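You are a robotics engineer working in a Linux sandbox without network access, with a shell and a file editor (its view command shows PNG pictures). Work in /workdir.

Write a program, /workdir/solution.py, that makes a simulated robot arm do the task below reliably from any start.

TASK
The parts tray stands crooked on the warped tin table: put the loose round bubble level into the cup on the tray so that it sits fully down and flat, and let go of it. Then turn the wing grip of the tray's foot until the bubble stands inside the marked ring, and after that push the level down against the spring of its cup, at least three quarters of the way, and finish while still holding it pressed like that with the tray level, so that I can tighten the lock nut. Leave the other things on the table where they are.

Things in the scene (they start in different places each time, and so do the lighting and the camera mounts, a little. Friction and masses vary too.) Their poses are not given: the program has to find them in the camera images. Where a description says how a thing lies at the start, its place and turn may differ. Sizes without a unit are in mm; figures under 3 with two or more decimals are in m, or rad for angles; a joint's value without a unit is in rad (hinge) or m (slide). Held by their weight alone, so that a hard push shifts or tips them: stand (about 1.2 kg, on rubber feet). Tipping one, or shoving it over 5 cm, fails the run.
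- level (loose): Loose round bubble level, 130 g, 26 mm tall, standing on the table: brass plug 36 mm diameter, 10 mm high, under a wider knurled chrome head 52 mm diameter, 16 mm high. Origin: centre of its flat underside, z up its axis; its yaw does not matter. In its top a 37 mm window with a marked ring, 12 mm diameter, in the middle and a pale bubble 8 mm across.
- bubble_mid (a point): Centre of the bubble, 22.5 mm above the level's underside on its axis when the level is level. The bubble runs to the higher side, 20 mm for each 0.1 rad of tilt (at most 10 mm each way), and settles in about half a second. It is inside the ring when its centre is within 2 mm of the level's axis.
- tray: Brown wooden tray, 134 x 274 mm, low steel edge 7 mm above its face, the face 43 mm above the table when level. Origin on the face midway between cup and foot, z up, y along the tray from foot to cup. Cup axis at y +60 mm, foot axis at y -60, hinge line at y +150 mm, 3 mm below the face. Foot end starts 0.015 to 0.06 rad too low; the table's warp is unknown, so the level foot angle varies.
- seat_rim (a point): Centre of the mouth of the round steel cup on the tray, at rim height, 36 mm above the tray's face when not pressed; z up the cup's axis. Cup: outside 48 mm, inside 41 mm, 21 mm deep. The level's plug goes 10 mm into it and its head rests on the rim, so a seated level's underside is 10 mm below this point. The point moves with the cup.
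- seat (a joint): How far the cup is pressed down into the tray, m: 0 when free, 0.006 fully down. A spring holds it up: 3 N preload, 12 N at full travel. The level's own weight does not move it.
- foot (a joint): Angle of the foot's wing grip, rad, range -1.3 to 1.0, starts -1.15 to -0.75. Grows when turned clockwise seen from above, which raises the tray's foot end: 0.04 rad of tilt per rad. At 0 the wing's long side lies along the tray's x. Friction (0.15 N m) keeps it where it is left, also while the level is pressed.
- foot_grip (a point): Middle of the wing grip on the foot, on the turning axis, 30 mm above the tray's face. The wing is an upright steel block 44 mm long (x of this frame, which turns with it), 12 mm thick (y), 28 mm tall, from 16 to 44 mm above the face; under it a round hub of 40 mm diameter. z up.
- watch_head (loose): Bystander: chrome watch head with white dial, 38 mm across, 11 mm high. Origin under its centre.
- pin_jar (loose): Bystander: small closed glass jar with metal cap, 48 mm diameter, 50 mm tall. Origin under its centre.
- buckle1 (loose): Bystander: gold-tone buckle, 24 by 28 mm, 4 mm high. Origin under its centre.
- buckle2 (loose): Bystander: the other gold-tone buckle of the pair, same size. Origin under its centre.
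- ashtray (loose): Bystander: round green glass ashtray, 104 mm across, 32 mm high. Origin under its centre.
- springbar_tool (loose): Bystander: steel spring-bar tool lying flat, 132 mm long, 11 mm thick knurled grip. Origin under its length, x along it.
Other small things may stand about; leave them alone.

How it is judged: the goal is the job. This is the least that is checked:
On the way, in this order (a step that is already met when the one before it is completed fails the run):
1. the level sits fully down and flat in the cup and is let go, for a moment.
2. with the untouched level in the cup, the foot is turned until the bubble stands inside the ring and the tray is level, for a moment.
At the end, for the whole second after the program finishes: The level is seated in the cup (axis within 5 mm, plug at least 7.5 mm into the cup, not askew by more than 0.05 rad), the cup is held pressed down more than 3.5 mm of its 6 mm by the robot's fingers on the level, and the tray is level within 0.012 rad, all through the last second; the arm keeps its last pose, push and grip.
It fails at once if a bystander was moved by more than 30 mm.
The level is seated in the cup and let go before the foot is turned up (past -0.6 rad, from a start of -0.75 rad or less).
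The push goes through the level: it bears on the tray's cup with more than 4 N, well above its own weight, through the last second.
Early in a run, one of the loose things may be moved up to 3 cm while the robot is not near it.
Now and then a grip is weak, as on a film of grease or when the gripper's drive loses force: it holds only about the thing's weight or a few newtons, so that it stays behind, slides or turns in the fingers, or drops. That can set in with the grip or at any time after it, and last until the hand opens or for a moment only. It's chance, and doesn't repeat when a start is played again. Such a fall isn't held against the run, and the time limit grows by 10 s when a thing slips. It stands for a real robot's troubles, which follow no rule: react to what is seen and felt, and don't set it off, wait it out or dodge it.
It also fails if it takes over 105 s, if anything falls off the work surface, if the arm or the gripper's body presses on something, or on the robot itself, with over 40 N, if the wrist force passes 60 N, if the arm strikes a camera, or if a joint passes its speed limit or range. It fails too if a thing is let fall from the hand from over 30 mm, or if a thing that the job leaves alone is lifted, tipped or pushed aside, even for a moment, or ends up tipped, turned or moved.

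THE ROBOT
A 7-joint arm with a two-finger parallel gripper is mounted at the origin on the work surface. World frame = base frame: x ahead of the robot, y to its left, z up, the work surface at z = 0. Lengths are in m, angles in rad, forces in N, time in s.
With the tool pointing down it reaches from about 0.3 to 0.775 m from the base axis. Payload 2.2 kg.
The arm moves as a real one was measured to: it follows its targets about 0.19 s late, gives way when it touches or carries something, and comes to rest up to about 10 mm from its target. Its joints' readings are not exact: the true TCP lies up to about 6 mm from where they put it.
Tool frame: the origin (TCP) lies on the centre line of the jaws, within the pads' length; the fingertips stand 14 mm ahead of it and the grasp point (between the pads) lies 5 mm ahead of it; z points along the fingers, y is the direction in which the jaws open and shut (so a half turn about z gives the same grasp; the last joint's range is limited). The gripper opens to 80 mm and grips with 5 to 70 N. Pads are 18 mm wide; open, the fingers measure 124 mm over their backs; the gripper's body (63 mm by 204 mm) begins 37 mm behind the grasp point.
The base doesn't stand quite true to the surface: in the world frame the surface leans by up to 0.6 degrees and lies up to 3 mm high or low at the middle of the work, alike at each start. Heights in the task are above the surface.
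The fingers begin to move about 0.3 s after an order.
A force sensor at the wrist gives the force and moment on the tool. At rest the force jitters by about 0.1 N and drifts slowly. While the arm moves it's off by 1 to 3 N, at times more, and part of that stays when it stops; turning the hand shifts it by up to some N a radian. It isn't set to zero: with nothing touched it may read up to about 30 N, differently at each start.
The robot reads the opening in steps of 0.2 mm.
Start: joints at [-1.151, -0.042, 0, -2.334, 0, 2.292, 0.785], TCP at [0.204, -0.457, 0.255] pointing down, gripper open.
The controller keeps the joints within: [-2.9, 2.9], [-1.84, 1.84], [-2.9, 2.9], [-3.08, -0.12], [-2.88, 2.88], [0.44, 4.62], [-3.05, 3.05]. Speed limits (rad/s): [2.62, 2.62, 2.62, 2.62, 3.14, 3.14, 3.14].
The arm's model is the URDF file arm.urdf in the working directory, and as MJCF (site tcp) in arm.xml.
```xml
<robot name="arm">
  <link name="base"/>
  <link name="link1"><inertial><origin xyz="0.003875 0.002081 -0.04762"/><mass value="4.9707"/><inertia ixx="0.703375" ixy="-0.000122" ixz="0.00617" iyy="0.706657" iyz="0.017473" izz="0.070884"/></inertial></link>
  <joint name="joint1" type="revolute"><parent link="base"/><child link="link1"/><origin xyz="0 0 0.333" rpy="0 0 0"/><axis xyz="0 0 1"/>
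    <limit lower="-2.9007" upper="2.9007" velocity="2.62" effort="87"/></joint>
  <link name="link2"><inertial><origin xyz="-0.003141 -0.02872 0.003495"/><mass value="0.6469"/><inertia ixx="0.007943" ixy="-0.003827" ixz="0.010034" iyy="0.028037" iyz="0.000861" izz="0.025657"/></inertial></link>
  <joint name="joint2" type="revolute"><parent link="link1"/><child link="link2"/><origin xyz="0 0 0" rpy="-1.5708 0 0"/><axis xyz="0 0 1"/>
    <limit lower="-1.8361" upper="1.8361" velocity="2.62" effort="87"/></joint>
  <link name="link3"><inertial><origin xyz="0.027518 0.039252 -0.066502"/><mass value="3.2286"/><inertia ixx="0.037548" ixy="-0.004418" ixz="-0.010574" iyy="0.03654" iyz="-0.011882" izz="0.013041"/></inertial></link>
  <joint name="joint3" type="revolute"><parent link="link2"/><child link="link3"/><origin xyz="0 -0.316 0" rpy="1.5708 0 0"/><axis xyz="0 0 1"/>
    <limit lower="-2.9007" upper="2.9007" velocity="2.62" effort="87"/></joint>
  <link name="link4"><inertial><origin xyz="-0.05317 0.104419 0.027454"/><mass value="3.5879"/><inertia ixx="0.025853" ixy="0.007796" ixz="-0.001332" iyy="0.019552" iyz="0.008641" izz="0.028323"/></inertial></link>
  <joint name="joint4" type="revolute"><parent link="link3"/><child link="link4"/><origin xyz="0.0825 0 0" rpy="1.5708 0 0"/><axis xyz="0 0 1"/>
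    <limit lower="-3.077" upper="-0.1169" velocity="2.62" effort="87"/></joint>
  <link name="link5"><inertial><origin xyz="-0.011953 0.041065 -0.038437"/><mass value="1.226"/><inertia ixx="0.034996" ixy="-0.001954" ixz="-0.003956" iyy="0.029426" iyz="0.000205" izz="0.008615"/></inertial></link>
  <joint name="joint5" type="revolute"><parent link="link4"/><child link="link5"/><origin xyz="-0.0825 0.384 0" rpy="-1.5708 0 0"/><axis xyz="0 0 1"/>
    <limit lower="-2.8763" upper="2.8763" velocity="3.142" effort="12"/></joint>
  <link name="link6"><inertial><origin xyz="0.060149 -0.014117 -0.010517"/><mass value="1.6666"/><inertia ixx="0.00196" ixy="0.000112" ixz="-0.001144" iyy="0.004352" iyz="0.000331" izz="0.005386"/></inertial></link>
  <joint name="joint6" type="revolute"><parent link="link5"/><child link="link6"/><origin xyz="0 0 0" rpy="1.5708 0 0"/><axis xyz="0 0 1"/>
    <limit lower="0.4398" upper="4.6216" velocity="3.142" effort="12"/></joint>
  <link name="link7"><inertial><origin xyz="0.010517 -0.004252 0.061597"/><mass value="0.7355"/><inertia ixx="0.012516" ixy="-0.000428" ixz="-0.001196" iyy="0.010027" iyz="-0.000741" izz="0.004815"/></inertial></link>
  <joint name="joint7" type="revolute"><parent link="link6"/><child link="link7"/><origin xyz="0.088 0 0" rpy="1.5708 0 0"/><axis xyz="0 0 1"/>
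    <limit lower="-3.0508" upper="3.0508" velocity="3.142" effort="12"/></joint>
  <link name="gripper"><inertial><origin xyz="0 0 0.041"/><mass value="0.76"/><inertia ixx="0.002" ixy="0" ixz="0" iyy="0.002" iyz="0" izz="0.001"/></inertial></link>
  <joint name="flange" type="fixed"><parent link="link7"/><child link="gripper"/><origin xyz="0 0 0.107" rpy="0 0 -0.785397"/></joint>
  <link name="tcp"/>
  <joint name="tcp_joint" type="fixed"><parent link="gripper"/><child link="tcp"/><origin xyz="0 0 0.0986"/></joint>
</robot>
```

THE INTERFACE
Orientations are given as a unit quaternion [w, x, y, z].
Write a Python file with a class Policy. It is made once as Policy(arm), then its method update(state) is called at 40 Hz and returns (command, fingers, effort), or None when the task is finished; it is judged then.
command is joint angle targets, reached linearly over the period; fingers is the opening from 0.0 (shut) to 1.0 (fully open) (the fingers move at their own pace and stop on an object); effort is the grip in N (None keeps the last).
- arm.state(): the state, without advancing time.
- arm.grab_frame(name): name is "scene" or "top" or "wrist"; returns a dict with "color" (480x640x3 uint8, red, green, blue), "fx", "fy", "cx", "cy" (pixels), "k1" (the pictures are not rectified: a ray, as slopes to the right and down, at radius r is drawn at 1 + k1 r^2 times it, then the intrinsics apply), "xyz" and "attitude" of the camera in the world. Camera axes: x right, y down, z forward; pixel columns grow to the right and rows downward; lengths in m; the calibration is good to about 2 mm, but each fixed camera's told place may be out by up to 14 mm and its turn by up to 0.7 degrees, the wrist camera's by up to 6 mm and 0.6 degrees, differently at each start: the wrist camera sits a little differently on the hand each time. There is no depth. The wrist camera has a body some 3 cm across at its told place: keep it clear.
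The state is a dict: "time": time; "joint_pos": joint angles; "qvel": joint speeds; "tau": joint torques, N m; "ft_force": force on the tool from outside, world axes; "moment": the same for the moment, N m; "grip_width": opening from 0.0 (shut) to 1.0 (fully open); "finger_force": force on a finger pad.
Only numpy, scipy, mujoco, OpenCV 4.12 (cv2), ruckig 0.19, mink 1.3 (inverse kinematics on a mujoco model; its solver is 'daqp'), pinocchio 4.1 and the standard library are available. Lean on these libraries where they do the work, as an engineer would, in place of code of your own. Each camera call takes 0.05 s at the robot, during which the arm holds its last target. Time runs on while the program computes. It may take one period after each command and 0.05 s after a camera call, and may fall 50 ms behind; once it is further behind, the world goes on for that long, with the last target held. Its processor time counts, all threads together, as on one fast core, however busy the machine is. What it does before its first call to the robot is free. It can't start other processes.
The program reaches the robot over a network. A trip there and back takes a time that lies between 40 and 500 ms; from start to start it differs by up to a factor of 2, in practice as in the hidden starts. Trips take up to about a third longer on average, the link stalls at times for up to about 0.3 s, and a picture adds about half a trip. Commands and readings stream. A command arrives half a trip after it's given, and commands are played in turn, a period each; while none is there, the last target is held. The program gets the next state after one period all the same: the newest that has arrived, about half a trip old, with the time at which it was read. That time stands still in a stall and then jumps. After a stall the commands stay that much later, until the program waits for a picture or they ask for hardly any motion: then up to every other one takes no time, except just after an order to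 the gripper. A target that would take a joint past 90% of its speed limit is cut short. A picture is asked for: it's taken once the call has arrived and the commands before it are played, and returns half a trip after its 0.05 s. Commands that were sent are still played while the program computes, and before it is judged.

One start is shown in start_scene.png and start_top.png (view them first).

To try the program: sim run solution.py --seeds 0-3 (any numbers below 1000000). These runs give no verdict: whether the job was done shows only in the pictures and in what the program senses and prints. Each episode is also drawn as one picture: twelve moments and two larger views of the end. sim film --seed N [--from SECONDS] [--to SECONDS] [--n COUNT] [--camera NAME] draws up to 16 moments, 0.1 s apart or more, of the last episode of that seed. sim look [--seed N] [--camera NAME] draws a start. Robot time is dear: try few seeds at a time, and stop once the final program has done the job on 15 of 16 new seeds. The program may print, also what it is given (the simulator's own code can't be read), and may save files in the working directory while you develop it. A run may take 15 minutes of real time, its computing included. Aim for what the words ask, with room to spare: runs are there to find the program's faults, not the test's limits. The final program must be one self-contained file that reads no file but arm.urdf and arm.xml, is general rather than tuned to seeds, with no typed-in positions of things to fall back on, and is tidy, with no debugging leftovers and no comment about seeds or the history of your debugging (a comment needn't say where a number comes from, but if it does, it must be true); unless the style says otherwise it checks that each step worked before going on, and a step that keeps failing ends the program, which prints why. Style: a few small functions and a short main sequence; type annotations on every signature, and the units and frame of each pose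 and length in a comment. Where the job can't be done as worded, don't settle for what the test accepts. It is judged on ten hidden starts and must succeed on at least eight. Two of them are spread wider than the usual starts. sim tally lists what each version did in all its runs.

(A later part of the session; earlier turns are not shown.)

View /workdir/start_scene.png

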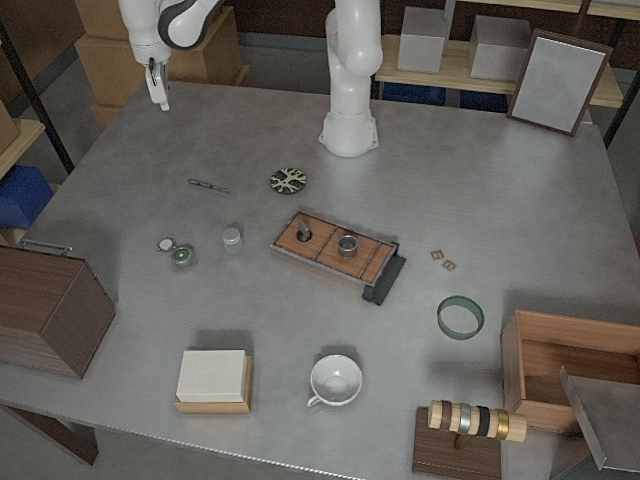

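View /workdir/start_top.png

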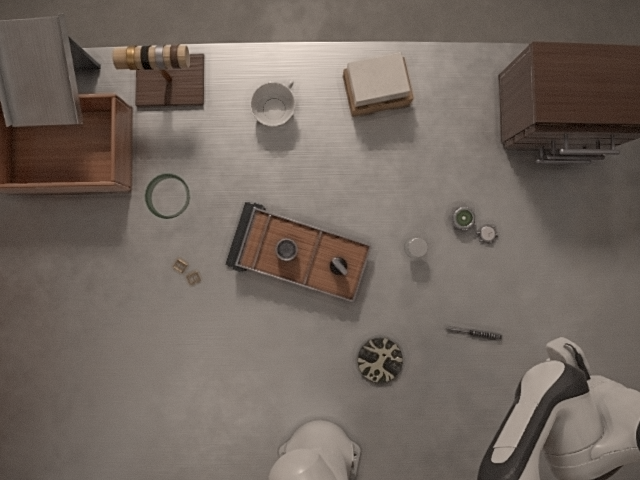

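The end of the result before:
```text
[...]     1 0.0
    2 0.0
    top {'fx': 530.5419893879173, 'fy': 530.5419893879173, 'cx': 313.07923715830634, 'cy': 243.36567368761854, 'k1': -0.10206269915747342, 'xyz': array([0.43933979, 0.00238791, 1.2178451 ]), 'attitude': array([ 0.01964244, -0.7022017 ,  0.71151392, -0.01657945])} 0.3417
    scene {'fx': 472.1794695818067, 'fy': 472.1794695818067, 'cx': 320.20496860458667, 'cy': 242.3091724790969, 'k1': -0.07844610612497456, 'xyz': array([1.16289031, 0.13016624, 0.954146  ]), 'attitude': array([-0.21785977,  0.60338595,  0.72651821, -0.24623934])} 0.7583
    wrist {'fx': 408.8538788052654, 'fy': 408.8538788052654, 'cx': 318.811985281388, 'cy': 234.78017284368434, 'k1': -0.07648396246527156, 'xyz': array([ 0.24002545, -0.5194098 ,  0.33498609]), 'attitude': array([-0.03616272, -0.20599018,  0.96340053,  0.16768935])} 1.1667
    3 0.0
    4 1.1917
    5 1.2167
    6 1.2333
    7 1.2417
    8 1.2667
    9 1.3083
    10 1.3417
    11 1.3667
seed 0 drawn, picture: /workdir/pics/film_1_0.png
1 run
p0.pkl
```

```bash
cd /workdir; cat > dev/a.py <<'E'
import pickle, numpy as np, mujoco, cv2
from scipy.spatial.transform import Rotation as R
np.set_printoptions(precision=4,suppress=True)
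d=pickle.load(open('data/p0.pkl','rb'))
m=mujoco.MjModel.from_xml_path('arm.xml'); D=mujoco.MjData(m)
D.qpos[:]=d['st']['joint_pos']; mujoco.mj_kinematics(m,D)
p=D.site_xpos[0]; Rt=D.site_xmat[0].reshape(3,3); print(p,Rt)
w=d['wrist']; Rc=R.from_quat(w['attitude'],scalar_first=True).as_matrix()
print(Rt.T@(w['xyz']-p), Rt.T@Rc)
t=d['top']; Rc=R.from_quat(t['attitude'],scalar_first=True).as_matrix()
for uv,z in (((415,212),.026),((312,174),.075),((363,192),.08),((560,170),0.1),((402,270),.05)):
    K=np.array([[t['fx'],0,t['cx']],[0,t['fy'],t['cy']],[0,0,1]])
    r=Rc@np.append(cv2.undistortPoints(np.array([[uv]],float),K,np.array([t['k1'],0,0,0]))[0,0],1)
    print(t['xyz']+r*(z-t['xyz'][2])/r[2])
cv2.imwrite('/tmp/a.png',cv2.resize(t['color'][110:310,230:500,::-1],None,fx=4,fy=4,interpolation=cv2.INTER_CUBIC))
E
python dev/a.py
```

View /tmp/a.png

```text
[ 0.2043 -0.4567  0.2557] [[ 0.4083 -0.9128  0.0007]
 [-0.9128 -0.4083 -0.0016]
 [ 0.0017  0.     -1.    ]]
[ 0.0719 -0.007  -0.0792] [[ 0.0008 -0.9406 -0.3396]
 [ 1.      0.0005  0.0008]
 [-0.0006 -0.3396  0.9406]]
[ 0.5685 -0.2245  0.026 ]
[0.6491 0.0073 0.075 ]
[ 0.6074 -0.1024  0.08  ]
[ 0.6494 -0.5324  0.1   ]
[ 0.4379 -0.1881  0.05  ]
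```

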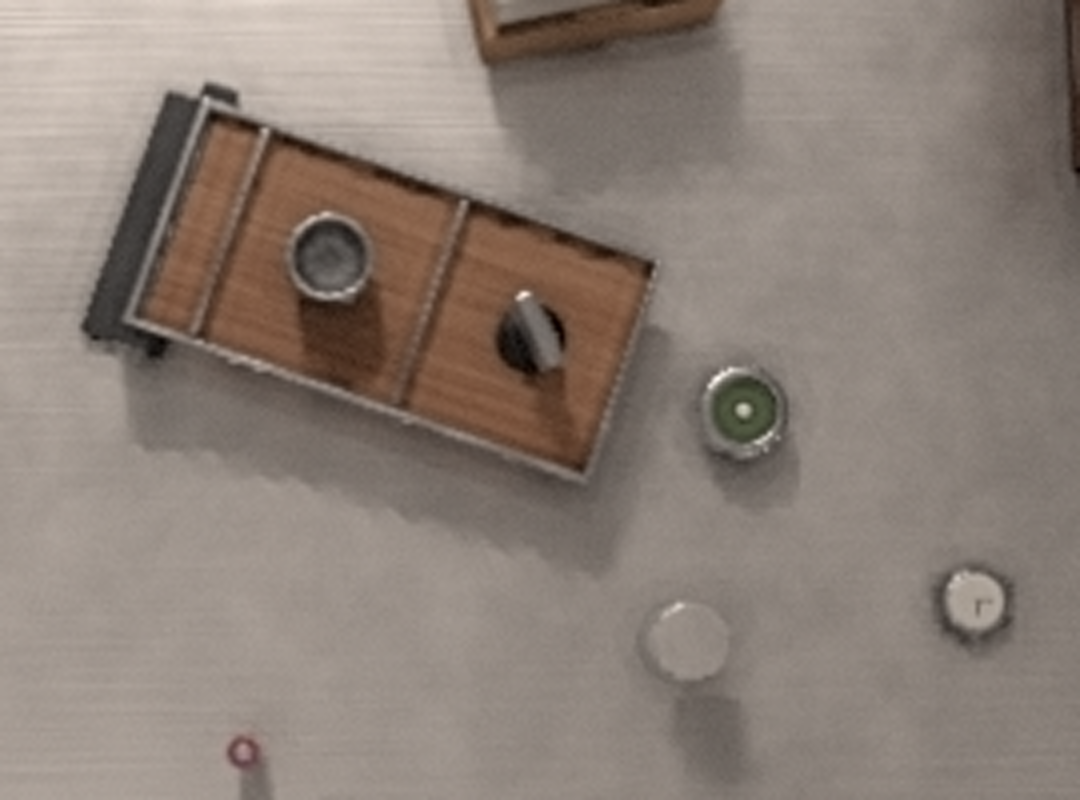

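```bash
cd /workdir; cat > dev/p1.py <<'E'
import numpy as np, pickle, mujoco, mink
from scipy.spatial.transform import Rotation as R
M=mujoco.MjModel.from_xml_path('arm.xml'); D=mujoco.MjData(M)
def fk(q):
    D.qpos[:]=q; mujoco.mj_kinematics(M,D); return D.site_xpos[0].copy(), D.site_xmat[0].reshape(3,3).copy()
def down(y): return np.array([[np.cos(y),np.sin(y),0],[np.sin(y),-np.cos(y),0],[0,0,-1]])
cfg=mink.Configuration(M); task=mink.FrameTask('tcp','site',1.,1.); post=mink.PostureTask(M,[0,0,.02,0,0,0,0]); post.set_target(np.zeros(7))
def ik(p,y,q):
    cfg.update(q); task.set_target(mink.SE3.from_rotation_and_translation(mink.SO3.from_matrix(down(y)),p))
    for i in range(2): cfg.integrate_inplace(mink.solve_ik(cfg,[task,post],1.,'daqp',1e-6),1.)
    return cfg.q.copy()
class Policy:
    def __init__(s, arm):
        s.arm=arm; s.st=arm.state(); s.q=np.array(s.st['joint_pos']); s.p,Rr=fk(s.q); s.y=np.arctan2(Rr[1,0],Rr[0,0]); s.g=1.; s.log=[]; s.fr=[]; s.gen=s.main(); s.tag=''
    def move(s,p,y,T,hold=1.2):
        p=np.array(p); p0,y0=s.p,s.y; n=int(T*40)
        for i in range(1,n+1):
            u=i/n; u=u**3*(10-15*u+6*u*u); s.p=p0+(p-p0)*u; s.y=y0+(y-y0)*u; s.q=ik(s.p,s.y,s.q); yield
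        for i in range(int(hold*40)): yield
        print(round(s.st['time'],2),p,np.round(1e3*(fk(s.st['joint_pos'])[0]-p),1),np.round(1e3*(s.st['joint_pos']-s.q),1),np.round(s.st['ft_force'],1))
    def pic(s,c='wrist'):
        f=s.arm.grab_frame(c); f['st']=s.arm.state(); s.fr.append(f)
    def main(s):
        s.pic()
        yield from s.move([.5,-.2245,.2],0,2); s.pic()
        yield from s.move([.52,-.2245,.1],0,1); s.pic()
        yield from s.move([.5685,-.2245,.06],0,1); s.pic()
        for dx in (1,2,3,4,3,2,1,0):
            yield from s.move([.5685+dx*1e-3,-.2245,.06],0,.1,.6)
        yield from s.move([.5685,-.2245,.2],0,1,0)
        yield from s.move([.6,-.05,.22],0,1); s.pic()
        yield from s.move([.6,.007,.14],0,1); s.pic()
        yield from s.move([.649,.007,.12],0,1); s.pic()
        yield from s.move([.57,-.102,.14],0,1); s.pic()
        s.g=0
        yield from s.move([.607,-.102,.12],0.6,1); s.pic()
        pickle.dump((s.log,s.fr),open('data/p1.pkl','wb'))
    def update(s, st):
        s.st=st
        try: next(s.gen)
        except StopIteration: return None
        s.log.append((st,s.q.copy(),s.p.copy()))
        return s.q,s.g,20
E
sim run dev/p1.py --seeds 0; python -c "
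import pickle,cv2,numpy as np
l,f=pickle.load(open('data/p1.pkl','rb'))
im=[x['color'][...,::-1] for x in f]
cv2.imwrite('/tmp/a.png',np.vstack([np.hstack(im[3*r:3*r+3]) for r in range(3)]))"
```

View /tmp/a.png

```text
seed 0: ran (30.46 s)
  peaks (forces smoothed over 0.04 s; joint_speed as a share of its limit): {'wrist_N': 1.55, 'joint_speed': 0.32}
  printed:
    3.5 [ 0.5    -0.2245  0.2   ] [-2.6  3.6  3.4] [-11.1 -13.6  14.7  -7.1   0.  -12.6  16.8] [  6.1  13.5 -23.1]
    6.12 [ 0.52   -0.2245  0.1   ] [-2.   2.3  3.3] [-13.5 -10.8  14.7  -3.9   0.  -16.5   2.3] [  5.9  13.4 -23.2]
    8.73 [ 0.5685 -0.2245  0.06  ] [-2.5  1.9  4.4] [-13.6 -14.7  13.9 -10.2  -0.  -10.2 -13.9] [  6.   13.4 -22.9]
    9.83 [ 0.5695 -0.2245  0.06  ] [-2.8  1.7  5. ] [-14.  -16.7  13.9 -12.4   0.   -8.4 -14.6] [  5.8  13.  -22.8]
    10.53 [ 0.5705 -0.2245  0.06  ] [-2.8  1.8  5.2] [-13.9 -17.6  13.9 -13.8   0.   -6.6 -14.6] [  5.9  13.4 -23. ]
    11.22 [ 0.5715 -0.2245  0.06  ] [-2.7  1.7  5.1] [-13.9 -17.6  13.9 -14.4   0.   -4.8 -14.6] [  5.9  13.3 -23.2]
    11.93 [ 0.5725 -0.2245  0.06  ] [-2.6  1.7  5.1] [-13.9 -17.5  13.9 -14.8   0.   -3.  -14.6] [  5.9  13.2 -23.1]
    12.62 [ 0.5715 -0.2245  0.06  ] [-1.6  1.6  5. ] [-13.3 -15.1  13.8 -10.7   0.   -4.8 -14. ] [  6.2  13.3 -23.2]
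    13.33 [ 0.5705 -0.2245  0.06  ] [-0.7  1.4  4.9] [-12.7 -13.1  13.4  -6.9   0.   -6.6 -13.4] [  5.9  13.4 -23.3]
    14.01 [ 0.5695 -0.2245  0.06  ] [0.2 1.1 4.9] [-12.1 -11.1  13.   -3.    0.   -8.4 -12.8] [  5.8  13.5 -23. ]
    14.73 [ 0.5685 -0.2245  0.06  ] [1.1 0.8 4.9] [-11.5  -9.   12.5   0.7   0.  -10.2 -12.2] [  6.   13.4 -23.1]
    15.73 [ 0.5685 -0.2245  0.2   ] [  8.2  -2.3 -57.3] [-11.5 114.1  12.6   5.5  -0.  119.9 -12.2] [  7.6  13.5 -22.2]
    17.9 [ 0.6  -0.05  0.22] [ 7.8  0.3 -1.8] [-4.8 16.9  6.4 16.   0.  16.3 -9.9] [  5.7  13.2 -23.2]
    20.56 [0.6   0.007 0.14 ] [-0.9  0.2  1.8] [ -6.2  -0.5   6.3   9.    0.  -24.4 -13.4] [  6.   13.4 -23. ]
    23.16 [0.649 0.007 0.12 ] [-0.9  0.7  2.7] [ -5.3 -13.5   6.3 -19.9   0.   23.5 -12.5] [  5.8  13.4 -23. ]
    25.79 [ 0.57  -0.102  0.14 ] [ 4.6 -1.2 -0.6] [ -0.7  17.6   0.   31.4   0.  -29.9  12.5] [  6.   13.3 -22.9]
    28.42 [ 0.607 -0.102  0.12 ] [-3.4 -0.3  4.3] [ -3.6 -15.1   2.1 -10.8   0.   -7.8  13.7] [  5.4  13.  -22.8]
seed 0 drawn, picture: /workdir/pics/film_2_0.png
1 run
```

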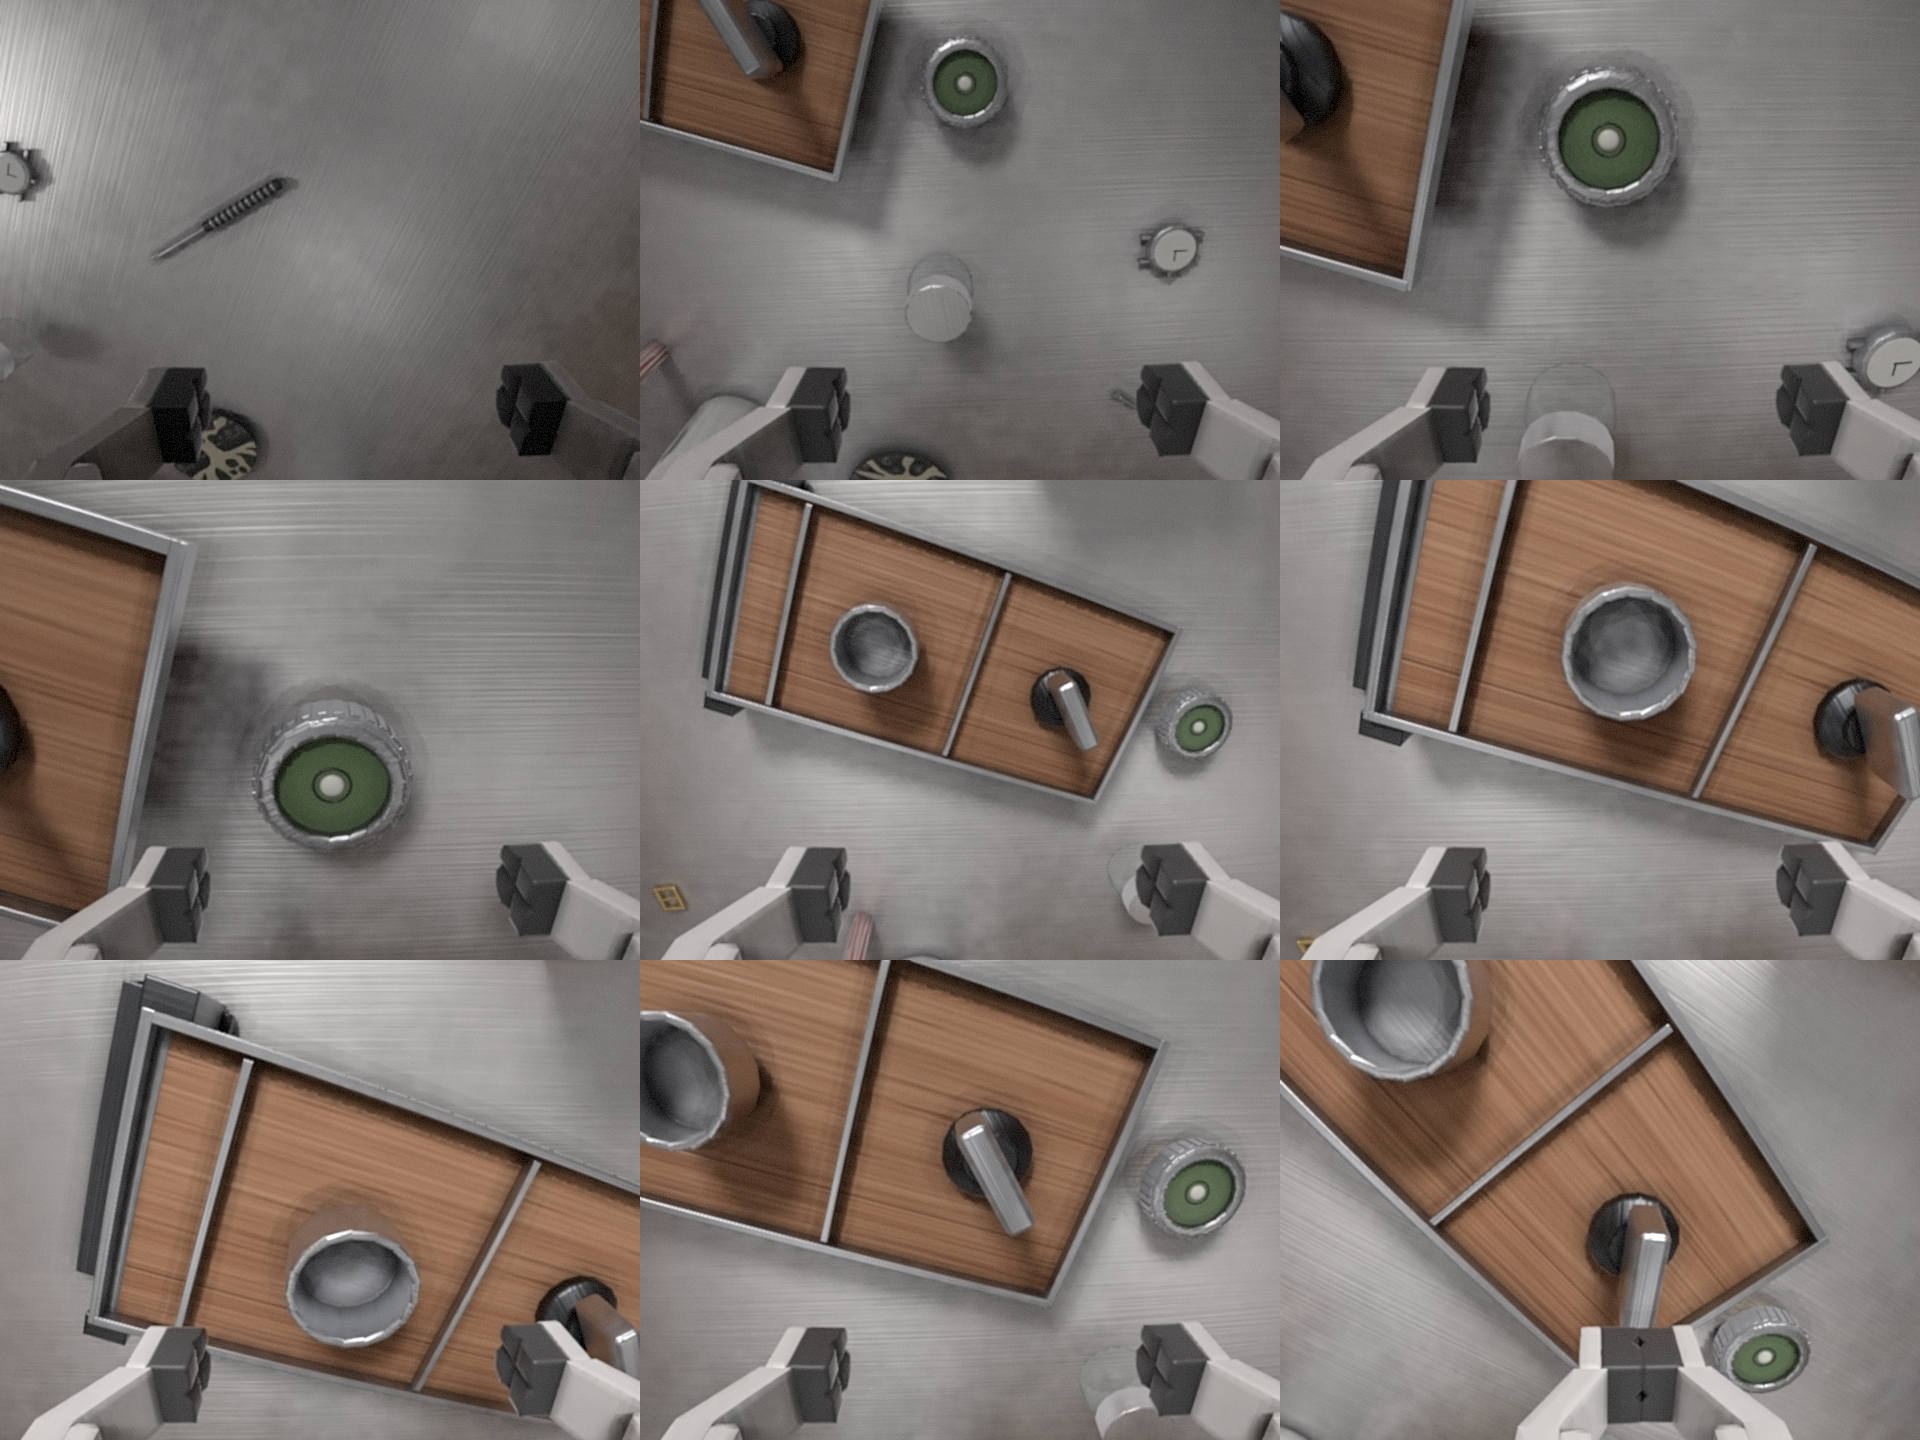

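```bash
cd /workdir; python -c "import matplotlib; print(matplotlib.__version__)"; cat > dev/plot.py <<'E'
import cv2,numpy as np
def plot(t,series,path,W=1800,H=170):
    rows=[]
    for name,ys in series:
        im=np.full((H,W,3),255,np.uint8); lo=min(np.min(y) for y in ys); hi=max(np.max(y) for y in ys)+1e-9
        X=lambda t_:((np.asarray(t_)-t[0])/(t[-1]-t[0])*(W-1))
        Y=lambda y:(H-5-(np.asarray(y)-lo)/(hi-lo)*(H-10))
        for s in range(int(t[0])+1,int(t[-1])+1):
            cv2.line(im,(int(X(s)),0),(int(X(s)),H),(230,230,230)); cv2.putText(im,str(s),(int(X(s)),H-3),0,.35,(90,90,90))
        cv2.line(im,(0,int(Y(0))),(W,int(Y(0))),(180,180,180))
        for y,c in zip(ys,[(200,0,0),(0,150,0),(0,0,220),(0,0,0),(200,0,200),(0,180,180),(180,180,0)]):
            cv2.polylines(im,[np.c_[X(t),Y(y)].astype(np.int32)],False,c,1,cv2.LINE_AA)
        cv2.putText(im,f'{name} [{lo:.3g},{hi:.3g}]',(5,15),0,.5,(0,0,0)); im[-1]=0; rows.append(im)
    cv2.imwrite(path,np.vstack(rows))
E
cat > dev/a.py <<'E'
import pickle,sys; sys.path.insert(0,'dev')
from plot import *; from p1 import *
np.set_printoptions(precision=4,suppress=True,linewidth=150)
l,fr=pickle.load(open('data/p1.pkl','rb'))
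t=np.array([x[0]['time'] for x in l]); q=np.array([x[0]['joint_pos'] for x in l]); c=np.array([x[1] for x in l]); v=np.array([x[0]['qvel'] for x in l])
plot(t,[(f'j{j+1}',[np.clip(c[:,j]-q[:,j],-.05,.05),np.clip(v[:,j]*.2,-.05,.05)]) for j in range(7)],'/tmp/a.png')
for w in fr:
    p,Rt=fk(w['st']['joint_pos']); Rc=R.from_quat(w['attitude'],scalar_first=True).as_matrix()
    print(Rt.T@(w['xyz']-p), R.from_matrix(Rt.T@Rc).as_rotvec())
print(q[300:330,:]-q[300])
E
python dev/a.py
```

View /tmp/a.png

```text
[ 0.0719 -0.0065 -0.0792] [-0.2723 -0.2715  1.5538]
[ 0.0719 -0.0065 -0.0792] [-0.2723 -0.2716  1.5538]
[ 0.0719 -0.0065 -0.0792] [-0.2723 -0.2715  1.5538]
[ 0.0719 -0.0066 -0.0792] [-0.2723 -0.2715  1.5538]
[ 0.0719 -0.0066 -0.0792] [-0.2723 -0.2715  1.5537]
[ 0.0719 -0.0065 -0.0792] [-0.2723 -0.2715  1.5538]
[ 0.0719 -0.0065 -0.0792] [-0.2723 -0.2715  1.5538]
[ 0.0719 -0.0065 -0.0792] [-0.2723 -0.2715  1.5538]
[ 0.0719 -0.0065 -0.0792] [-0.2723 -0.2715  1.5538]
[[ 0.      0.      0.      0.      0.      0.      0.    ]
 [ 0.      0.      0.      0.      0.     -0.      0.    ]
 [ 0.      0.      0.     -0.      0.      0.      0.    ]
 [-0.      0.      0.     -0.      0.      0.      0.    ]
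 [-0.      0.      0.     -0.     -0.      0.      0.    ]
 [ 0.      0.     -0.      0.     -0.     -0.      0.    ]
 [-0.      0.     -0.     -0.     -0.      0.      0.    ]
 [-0.      0.      0.     -0.     -0.     -0.      0.    ]
 [-0.      0.     -0.     -0.      0.     -0.      0.    ]
 [ 0.      0.      0.     -0.      0.      0.      0.    ]
 [ 0.      0.      0.     -0.     -0.      0.     -0.    ]
 [ 0.      0.      0.     -0.      0.     -0.      0.    ]
 [ 0.      0.      0.     -0.      0.     -0.      0.    ]
 [-0.      0.     -0.     -0.      0.     -0.     -0.    ]
 [ 0.      0.      0.     -0.      0.     -0.      0.    ]
 [-0.      0.      0.      0.     -0.     -0.      0.    ]
 [-0.      0.      0.      0.      0.      0.      0.    ]
 [ 0.      0.      0.      0.      0.      0.      0.    ]
 [ 0.      0.      0.      0.      0.      0.      0.    ]
 [ 0.      0.      0.      0.      0.      0.      0.    ]
 [-0.      0.      0.      0.0001 -0.     -0.      0.    ]
 [ 0.      0.      0.      0.0003  0.      0.      0.    ]
 [ 0.      0.      0.      0.0005  0.      0.      0.    ]
 [ 0.      0.      0.      0.0005  0.      0.      0.    ]
 [ 0.0001  0.      0.      0.0007 -0.     -0.      0.    ]
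 [ 0.0001  0.     -0.      0.001   0.     -0.     -0.    ]
 [ 0.0001  0.      0.      0.0012  0.     -0.     -0.    ]
 [ 0.0001  0.      0.      0.0012  0.     -0.     -0.    ]
 [ 0.0001  0.      0.      0.0013  0.     -0.      0.    ]
 [ 0.0002  0.      0.      0.0014  0.      0.      0.    ]]
Traceback (most recent call last):
  File "<string>", line 1, in <module>
    import matplotlib; print(matplotlib.__version__)
    ^^^^^^^^^^^^^^^^^
ModuleNotFoundError: No module named 'matplotlib'
```

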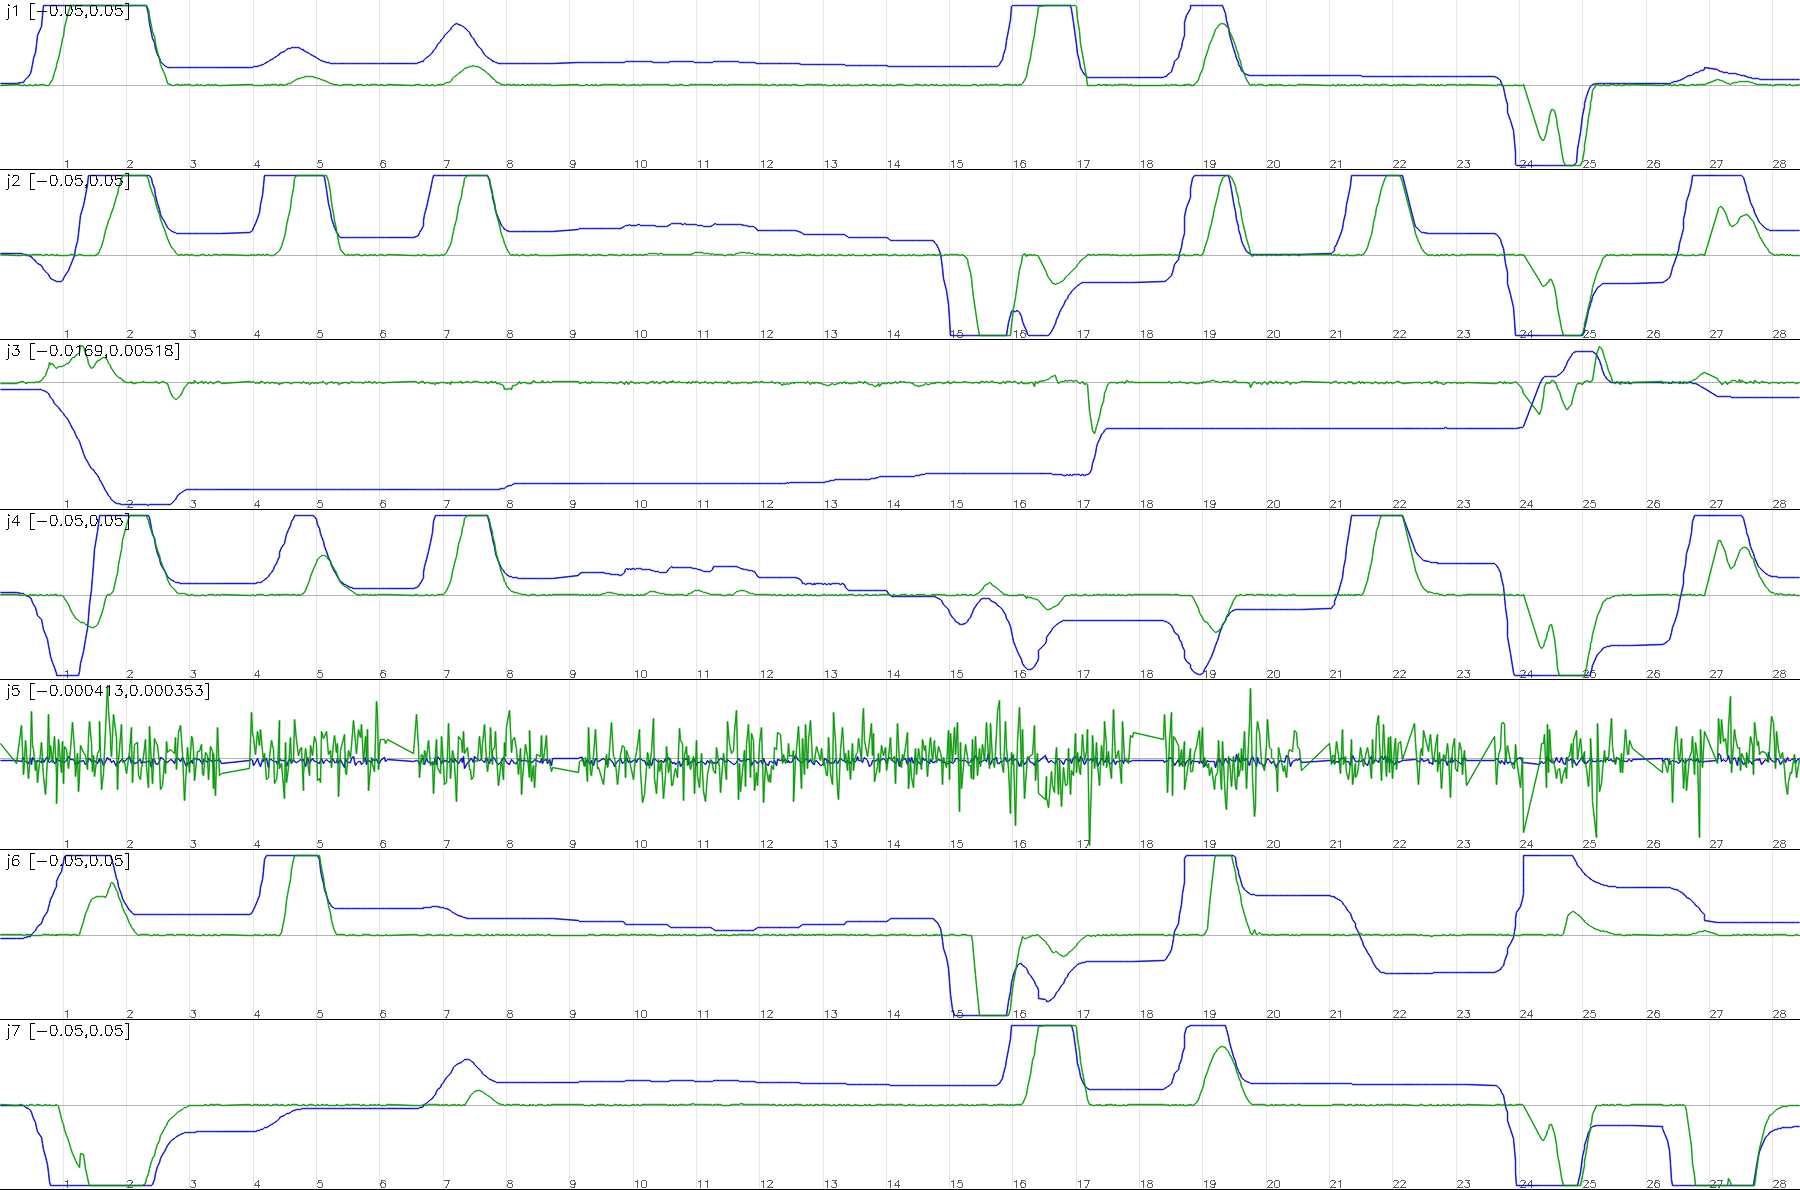

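```bash
cd /workdir; cat > dev/a.py <<'E'
import pickle,sys; sys.path.insert(0,'dev')
from plot import *; from p1 import *
np.set_printoptions(precision=3,suppress=True,linewidth=170)
l,fr=pickle.load(open('data/p1.pkl','rb'))
t=np.array([x[0]['time'] for x in l]); q=np.array([x[0]['joint_pos'] for x in l]); c=np.array([x[1] for x in l]); v=np.array([x[0]['qvel'] for x in l]); tau=np.array([x[0]['tau'] for x in l])
G=[];Js=[]
for qq in q:
    D.qpos[:]=qq; D.qvel[:]=0; mujoco.mj_forward(M,D); G.append(D.qfrc_bias.copy()); J=np.zeros((6,7)); mujoco.mj_jacSite(M,D,J[:3],J[3:],0); Js.append(J)
G=np.array(G);Js=np.array(Js)
Kq=np.diag([40,30,50,25,35,25,10]);Kx=np.diag([750,750,750,15,15,15])
u=np.array([(Kq+J.T@Kx@J)@e for J,e in zip(Js,c-q)])
plot(t,[(f'j{j+1}',[np.clip((tau-G)[:,j],-3,3),np.clip(u[:,j],-3,3),np.clip(v[:,j]*10,-1,1)]) for j in range(7)],'/tmp/a.png')
E
python dev/a.py
```

View /tmp/a.png

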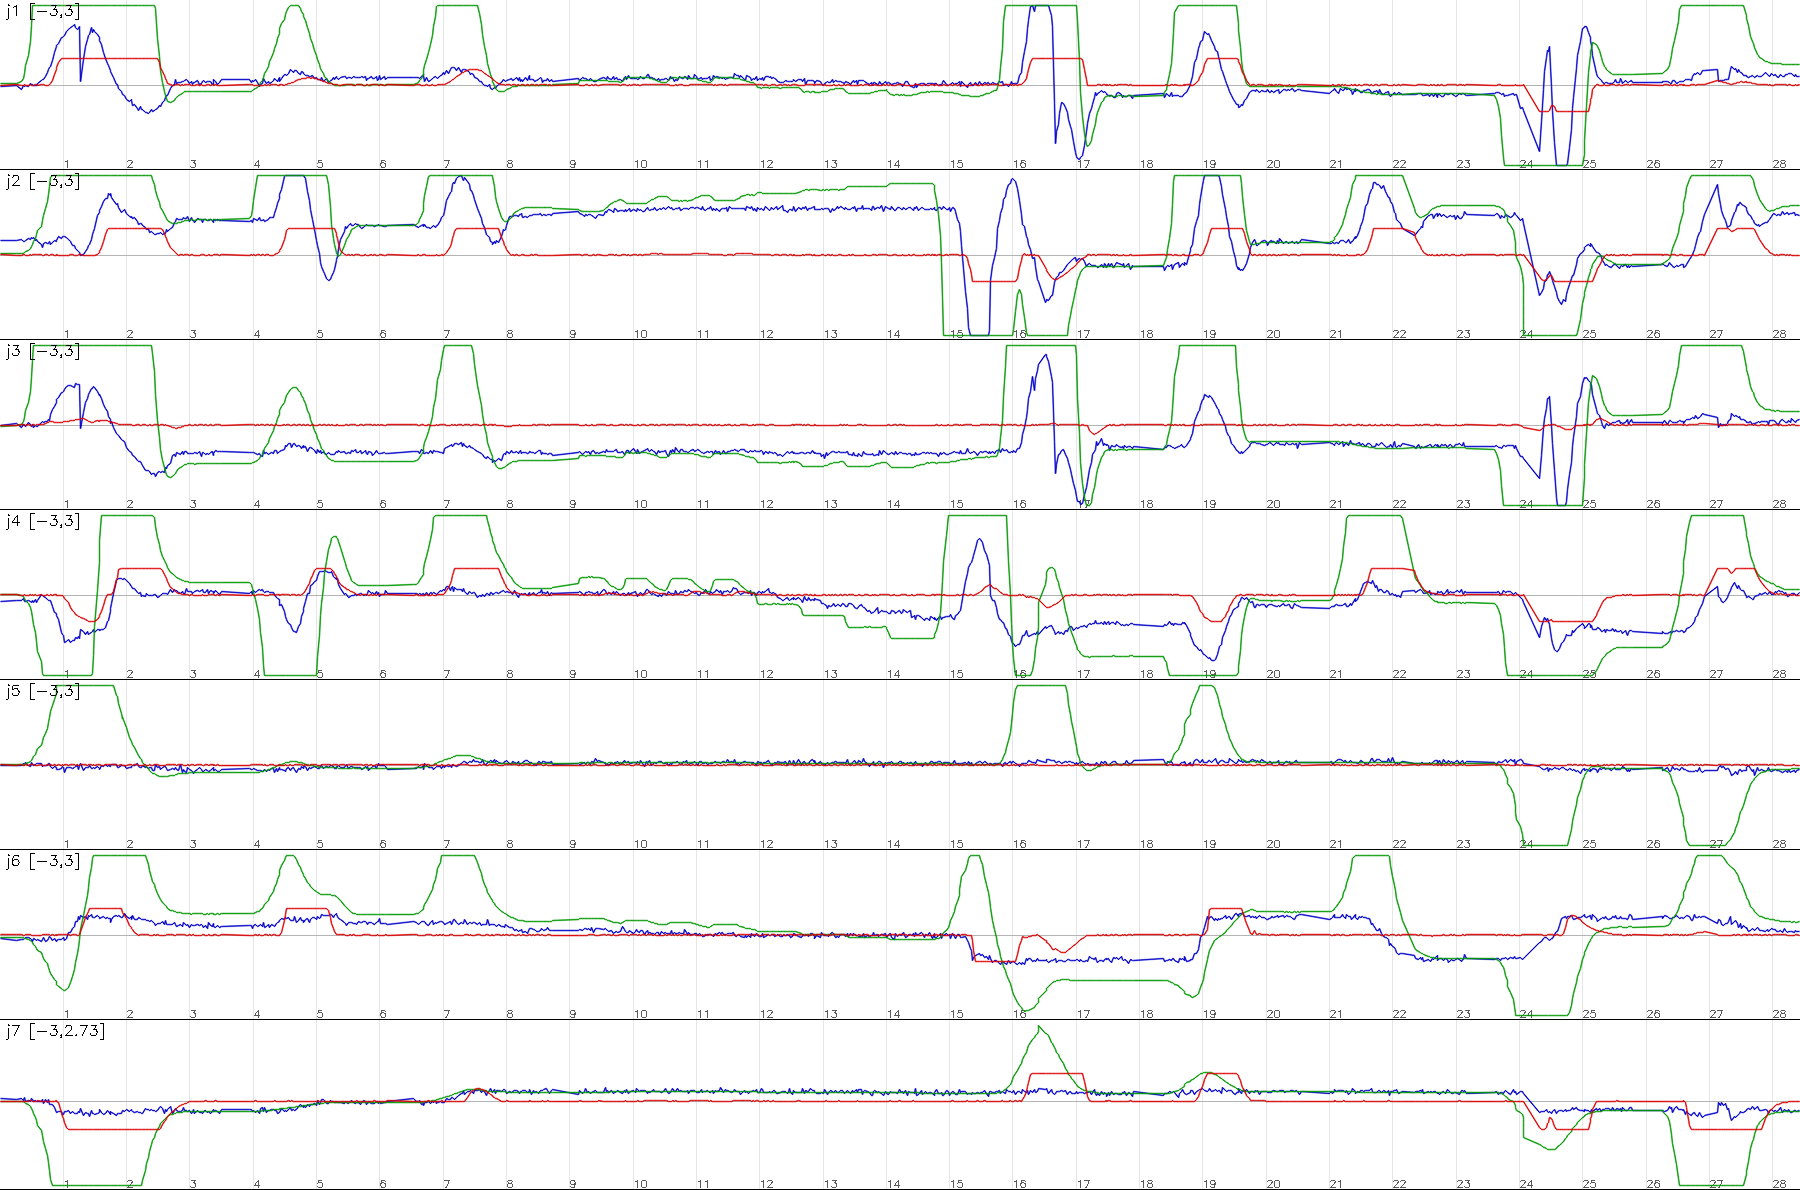

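```bash
cd /workdir; cat >> dev/a.py <<'E'
rest=np.array([i>25 and np.abs(c[i]-c[i-22:i]).max()<1e-4 and np.abs(v[i]).max()<.005 for i in range(len(t))]); print(rest.sum())
A=[];b=[]
for J,e,y in zip(Js[rest],(c-q)[rest],(tau-G)[rest]):
    A.append(np.c_[np.diag(e),J[:3].T@J[:3]@e,J[3:].T@J[3:]@e,np.eye(7)]); b.append(y)
A=np.vstack(A);b=np.concatenate(b); x=np.linalg.lstsq(A,b,rcond=None)[0]; print(x,(A@x-b).reshape(-1,7).std(0))
for j in range(7):
    for s in (1,-1):
        k=(s*v[:,j]>.004)&(s*v[:,j]<.06)
        if k.sum(): print(j+1,s,k.sum(),np.percentile((tau-G)[k,j]-x[9+j],[25,50,75]))
J=Js[400];K=np.diag(np.where(np.arange(7)==4,35,x[:7]))+x[7]*J[:3].T@J[:3]+x[8]*J[3:].T@J[3:]
print(J@np.linalg.inv(K)@J[:3].T*1e3); print(J@np.linalg.inv(K)*1e3)
E
python dev/a.py
```

```text
175
[  50.229   48.265   46.348   26.225 -759.675   25.006   14.946  233.312    9.956   -0.287    0.385   -0.18    -0.19    -0.003   -0.118    0.013] [0.11  0.08  0.088 0.103 0.068 0.073 0.046]
1 1 110 [0.423 0.651 0.857]
1 -1 3 [1.581 1.775 1.857]
2 1 72 [0.721 1.323 1.425]
2 -1 24 [-1.128 -0.604 -0.498]
3 1 72 [0.386 0.657 1.417]
3 -1 51 [-1.145 -0.966 -0.795]
4 1 122 [0.214 0.268 0.364]
4 -1 52 [-1.308 -1.212 -1.085]
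6 1 58 [0.751 0.805 0.83 ]
6 -1 32 [-0.864 -0.834 -0.791]
7 1 39 [0.303 0.334 0.377]
7 -1 33 [-0.383 -0.366 -0.332]
[[ 2.249  0.395  0.949]
 [ 0.395  3.112 -0.37 ]
 [ 0.949 -0.37   2.386]
 [-0.971  2.212 -1.074]
 [-4.307  0.985 -2.661]
 [ 0.883  2.336  0.002]]
[[  0.89    1.063   0.993   4.023   0.209   1.402   0.612]
 [  2.231  -0.404   2.519  -1.593   0.534  -0.541   1.549]
 [ -0.005  -3.701   0.03    0.711   0.011  -1.542   0.016]
 [ -3.791   0.73    5.45   -0.049  11.358  -7.315  -3.465]
 [  1.485   1.488  -2.174  -0.317  -4.395 -18.53    1.658]
 [  3.128  -0.025   1.594  -0.012 -12.076  -0.157 -34.328]]
```

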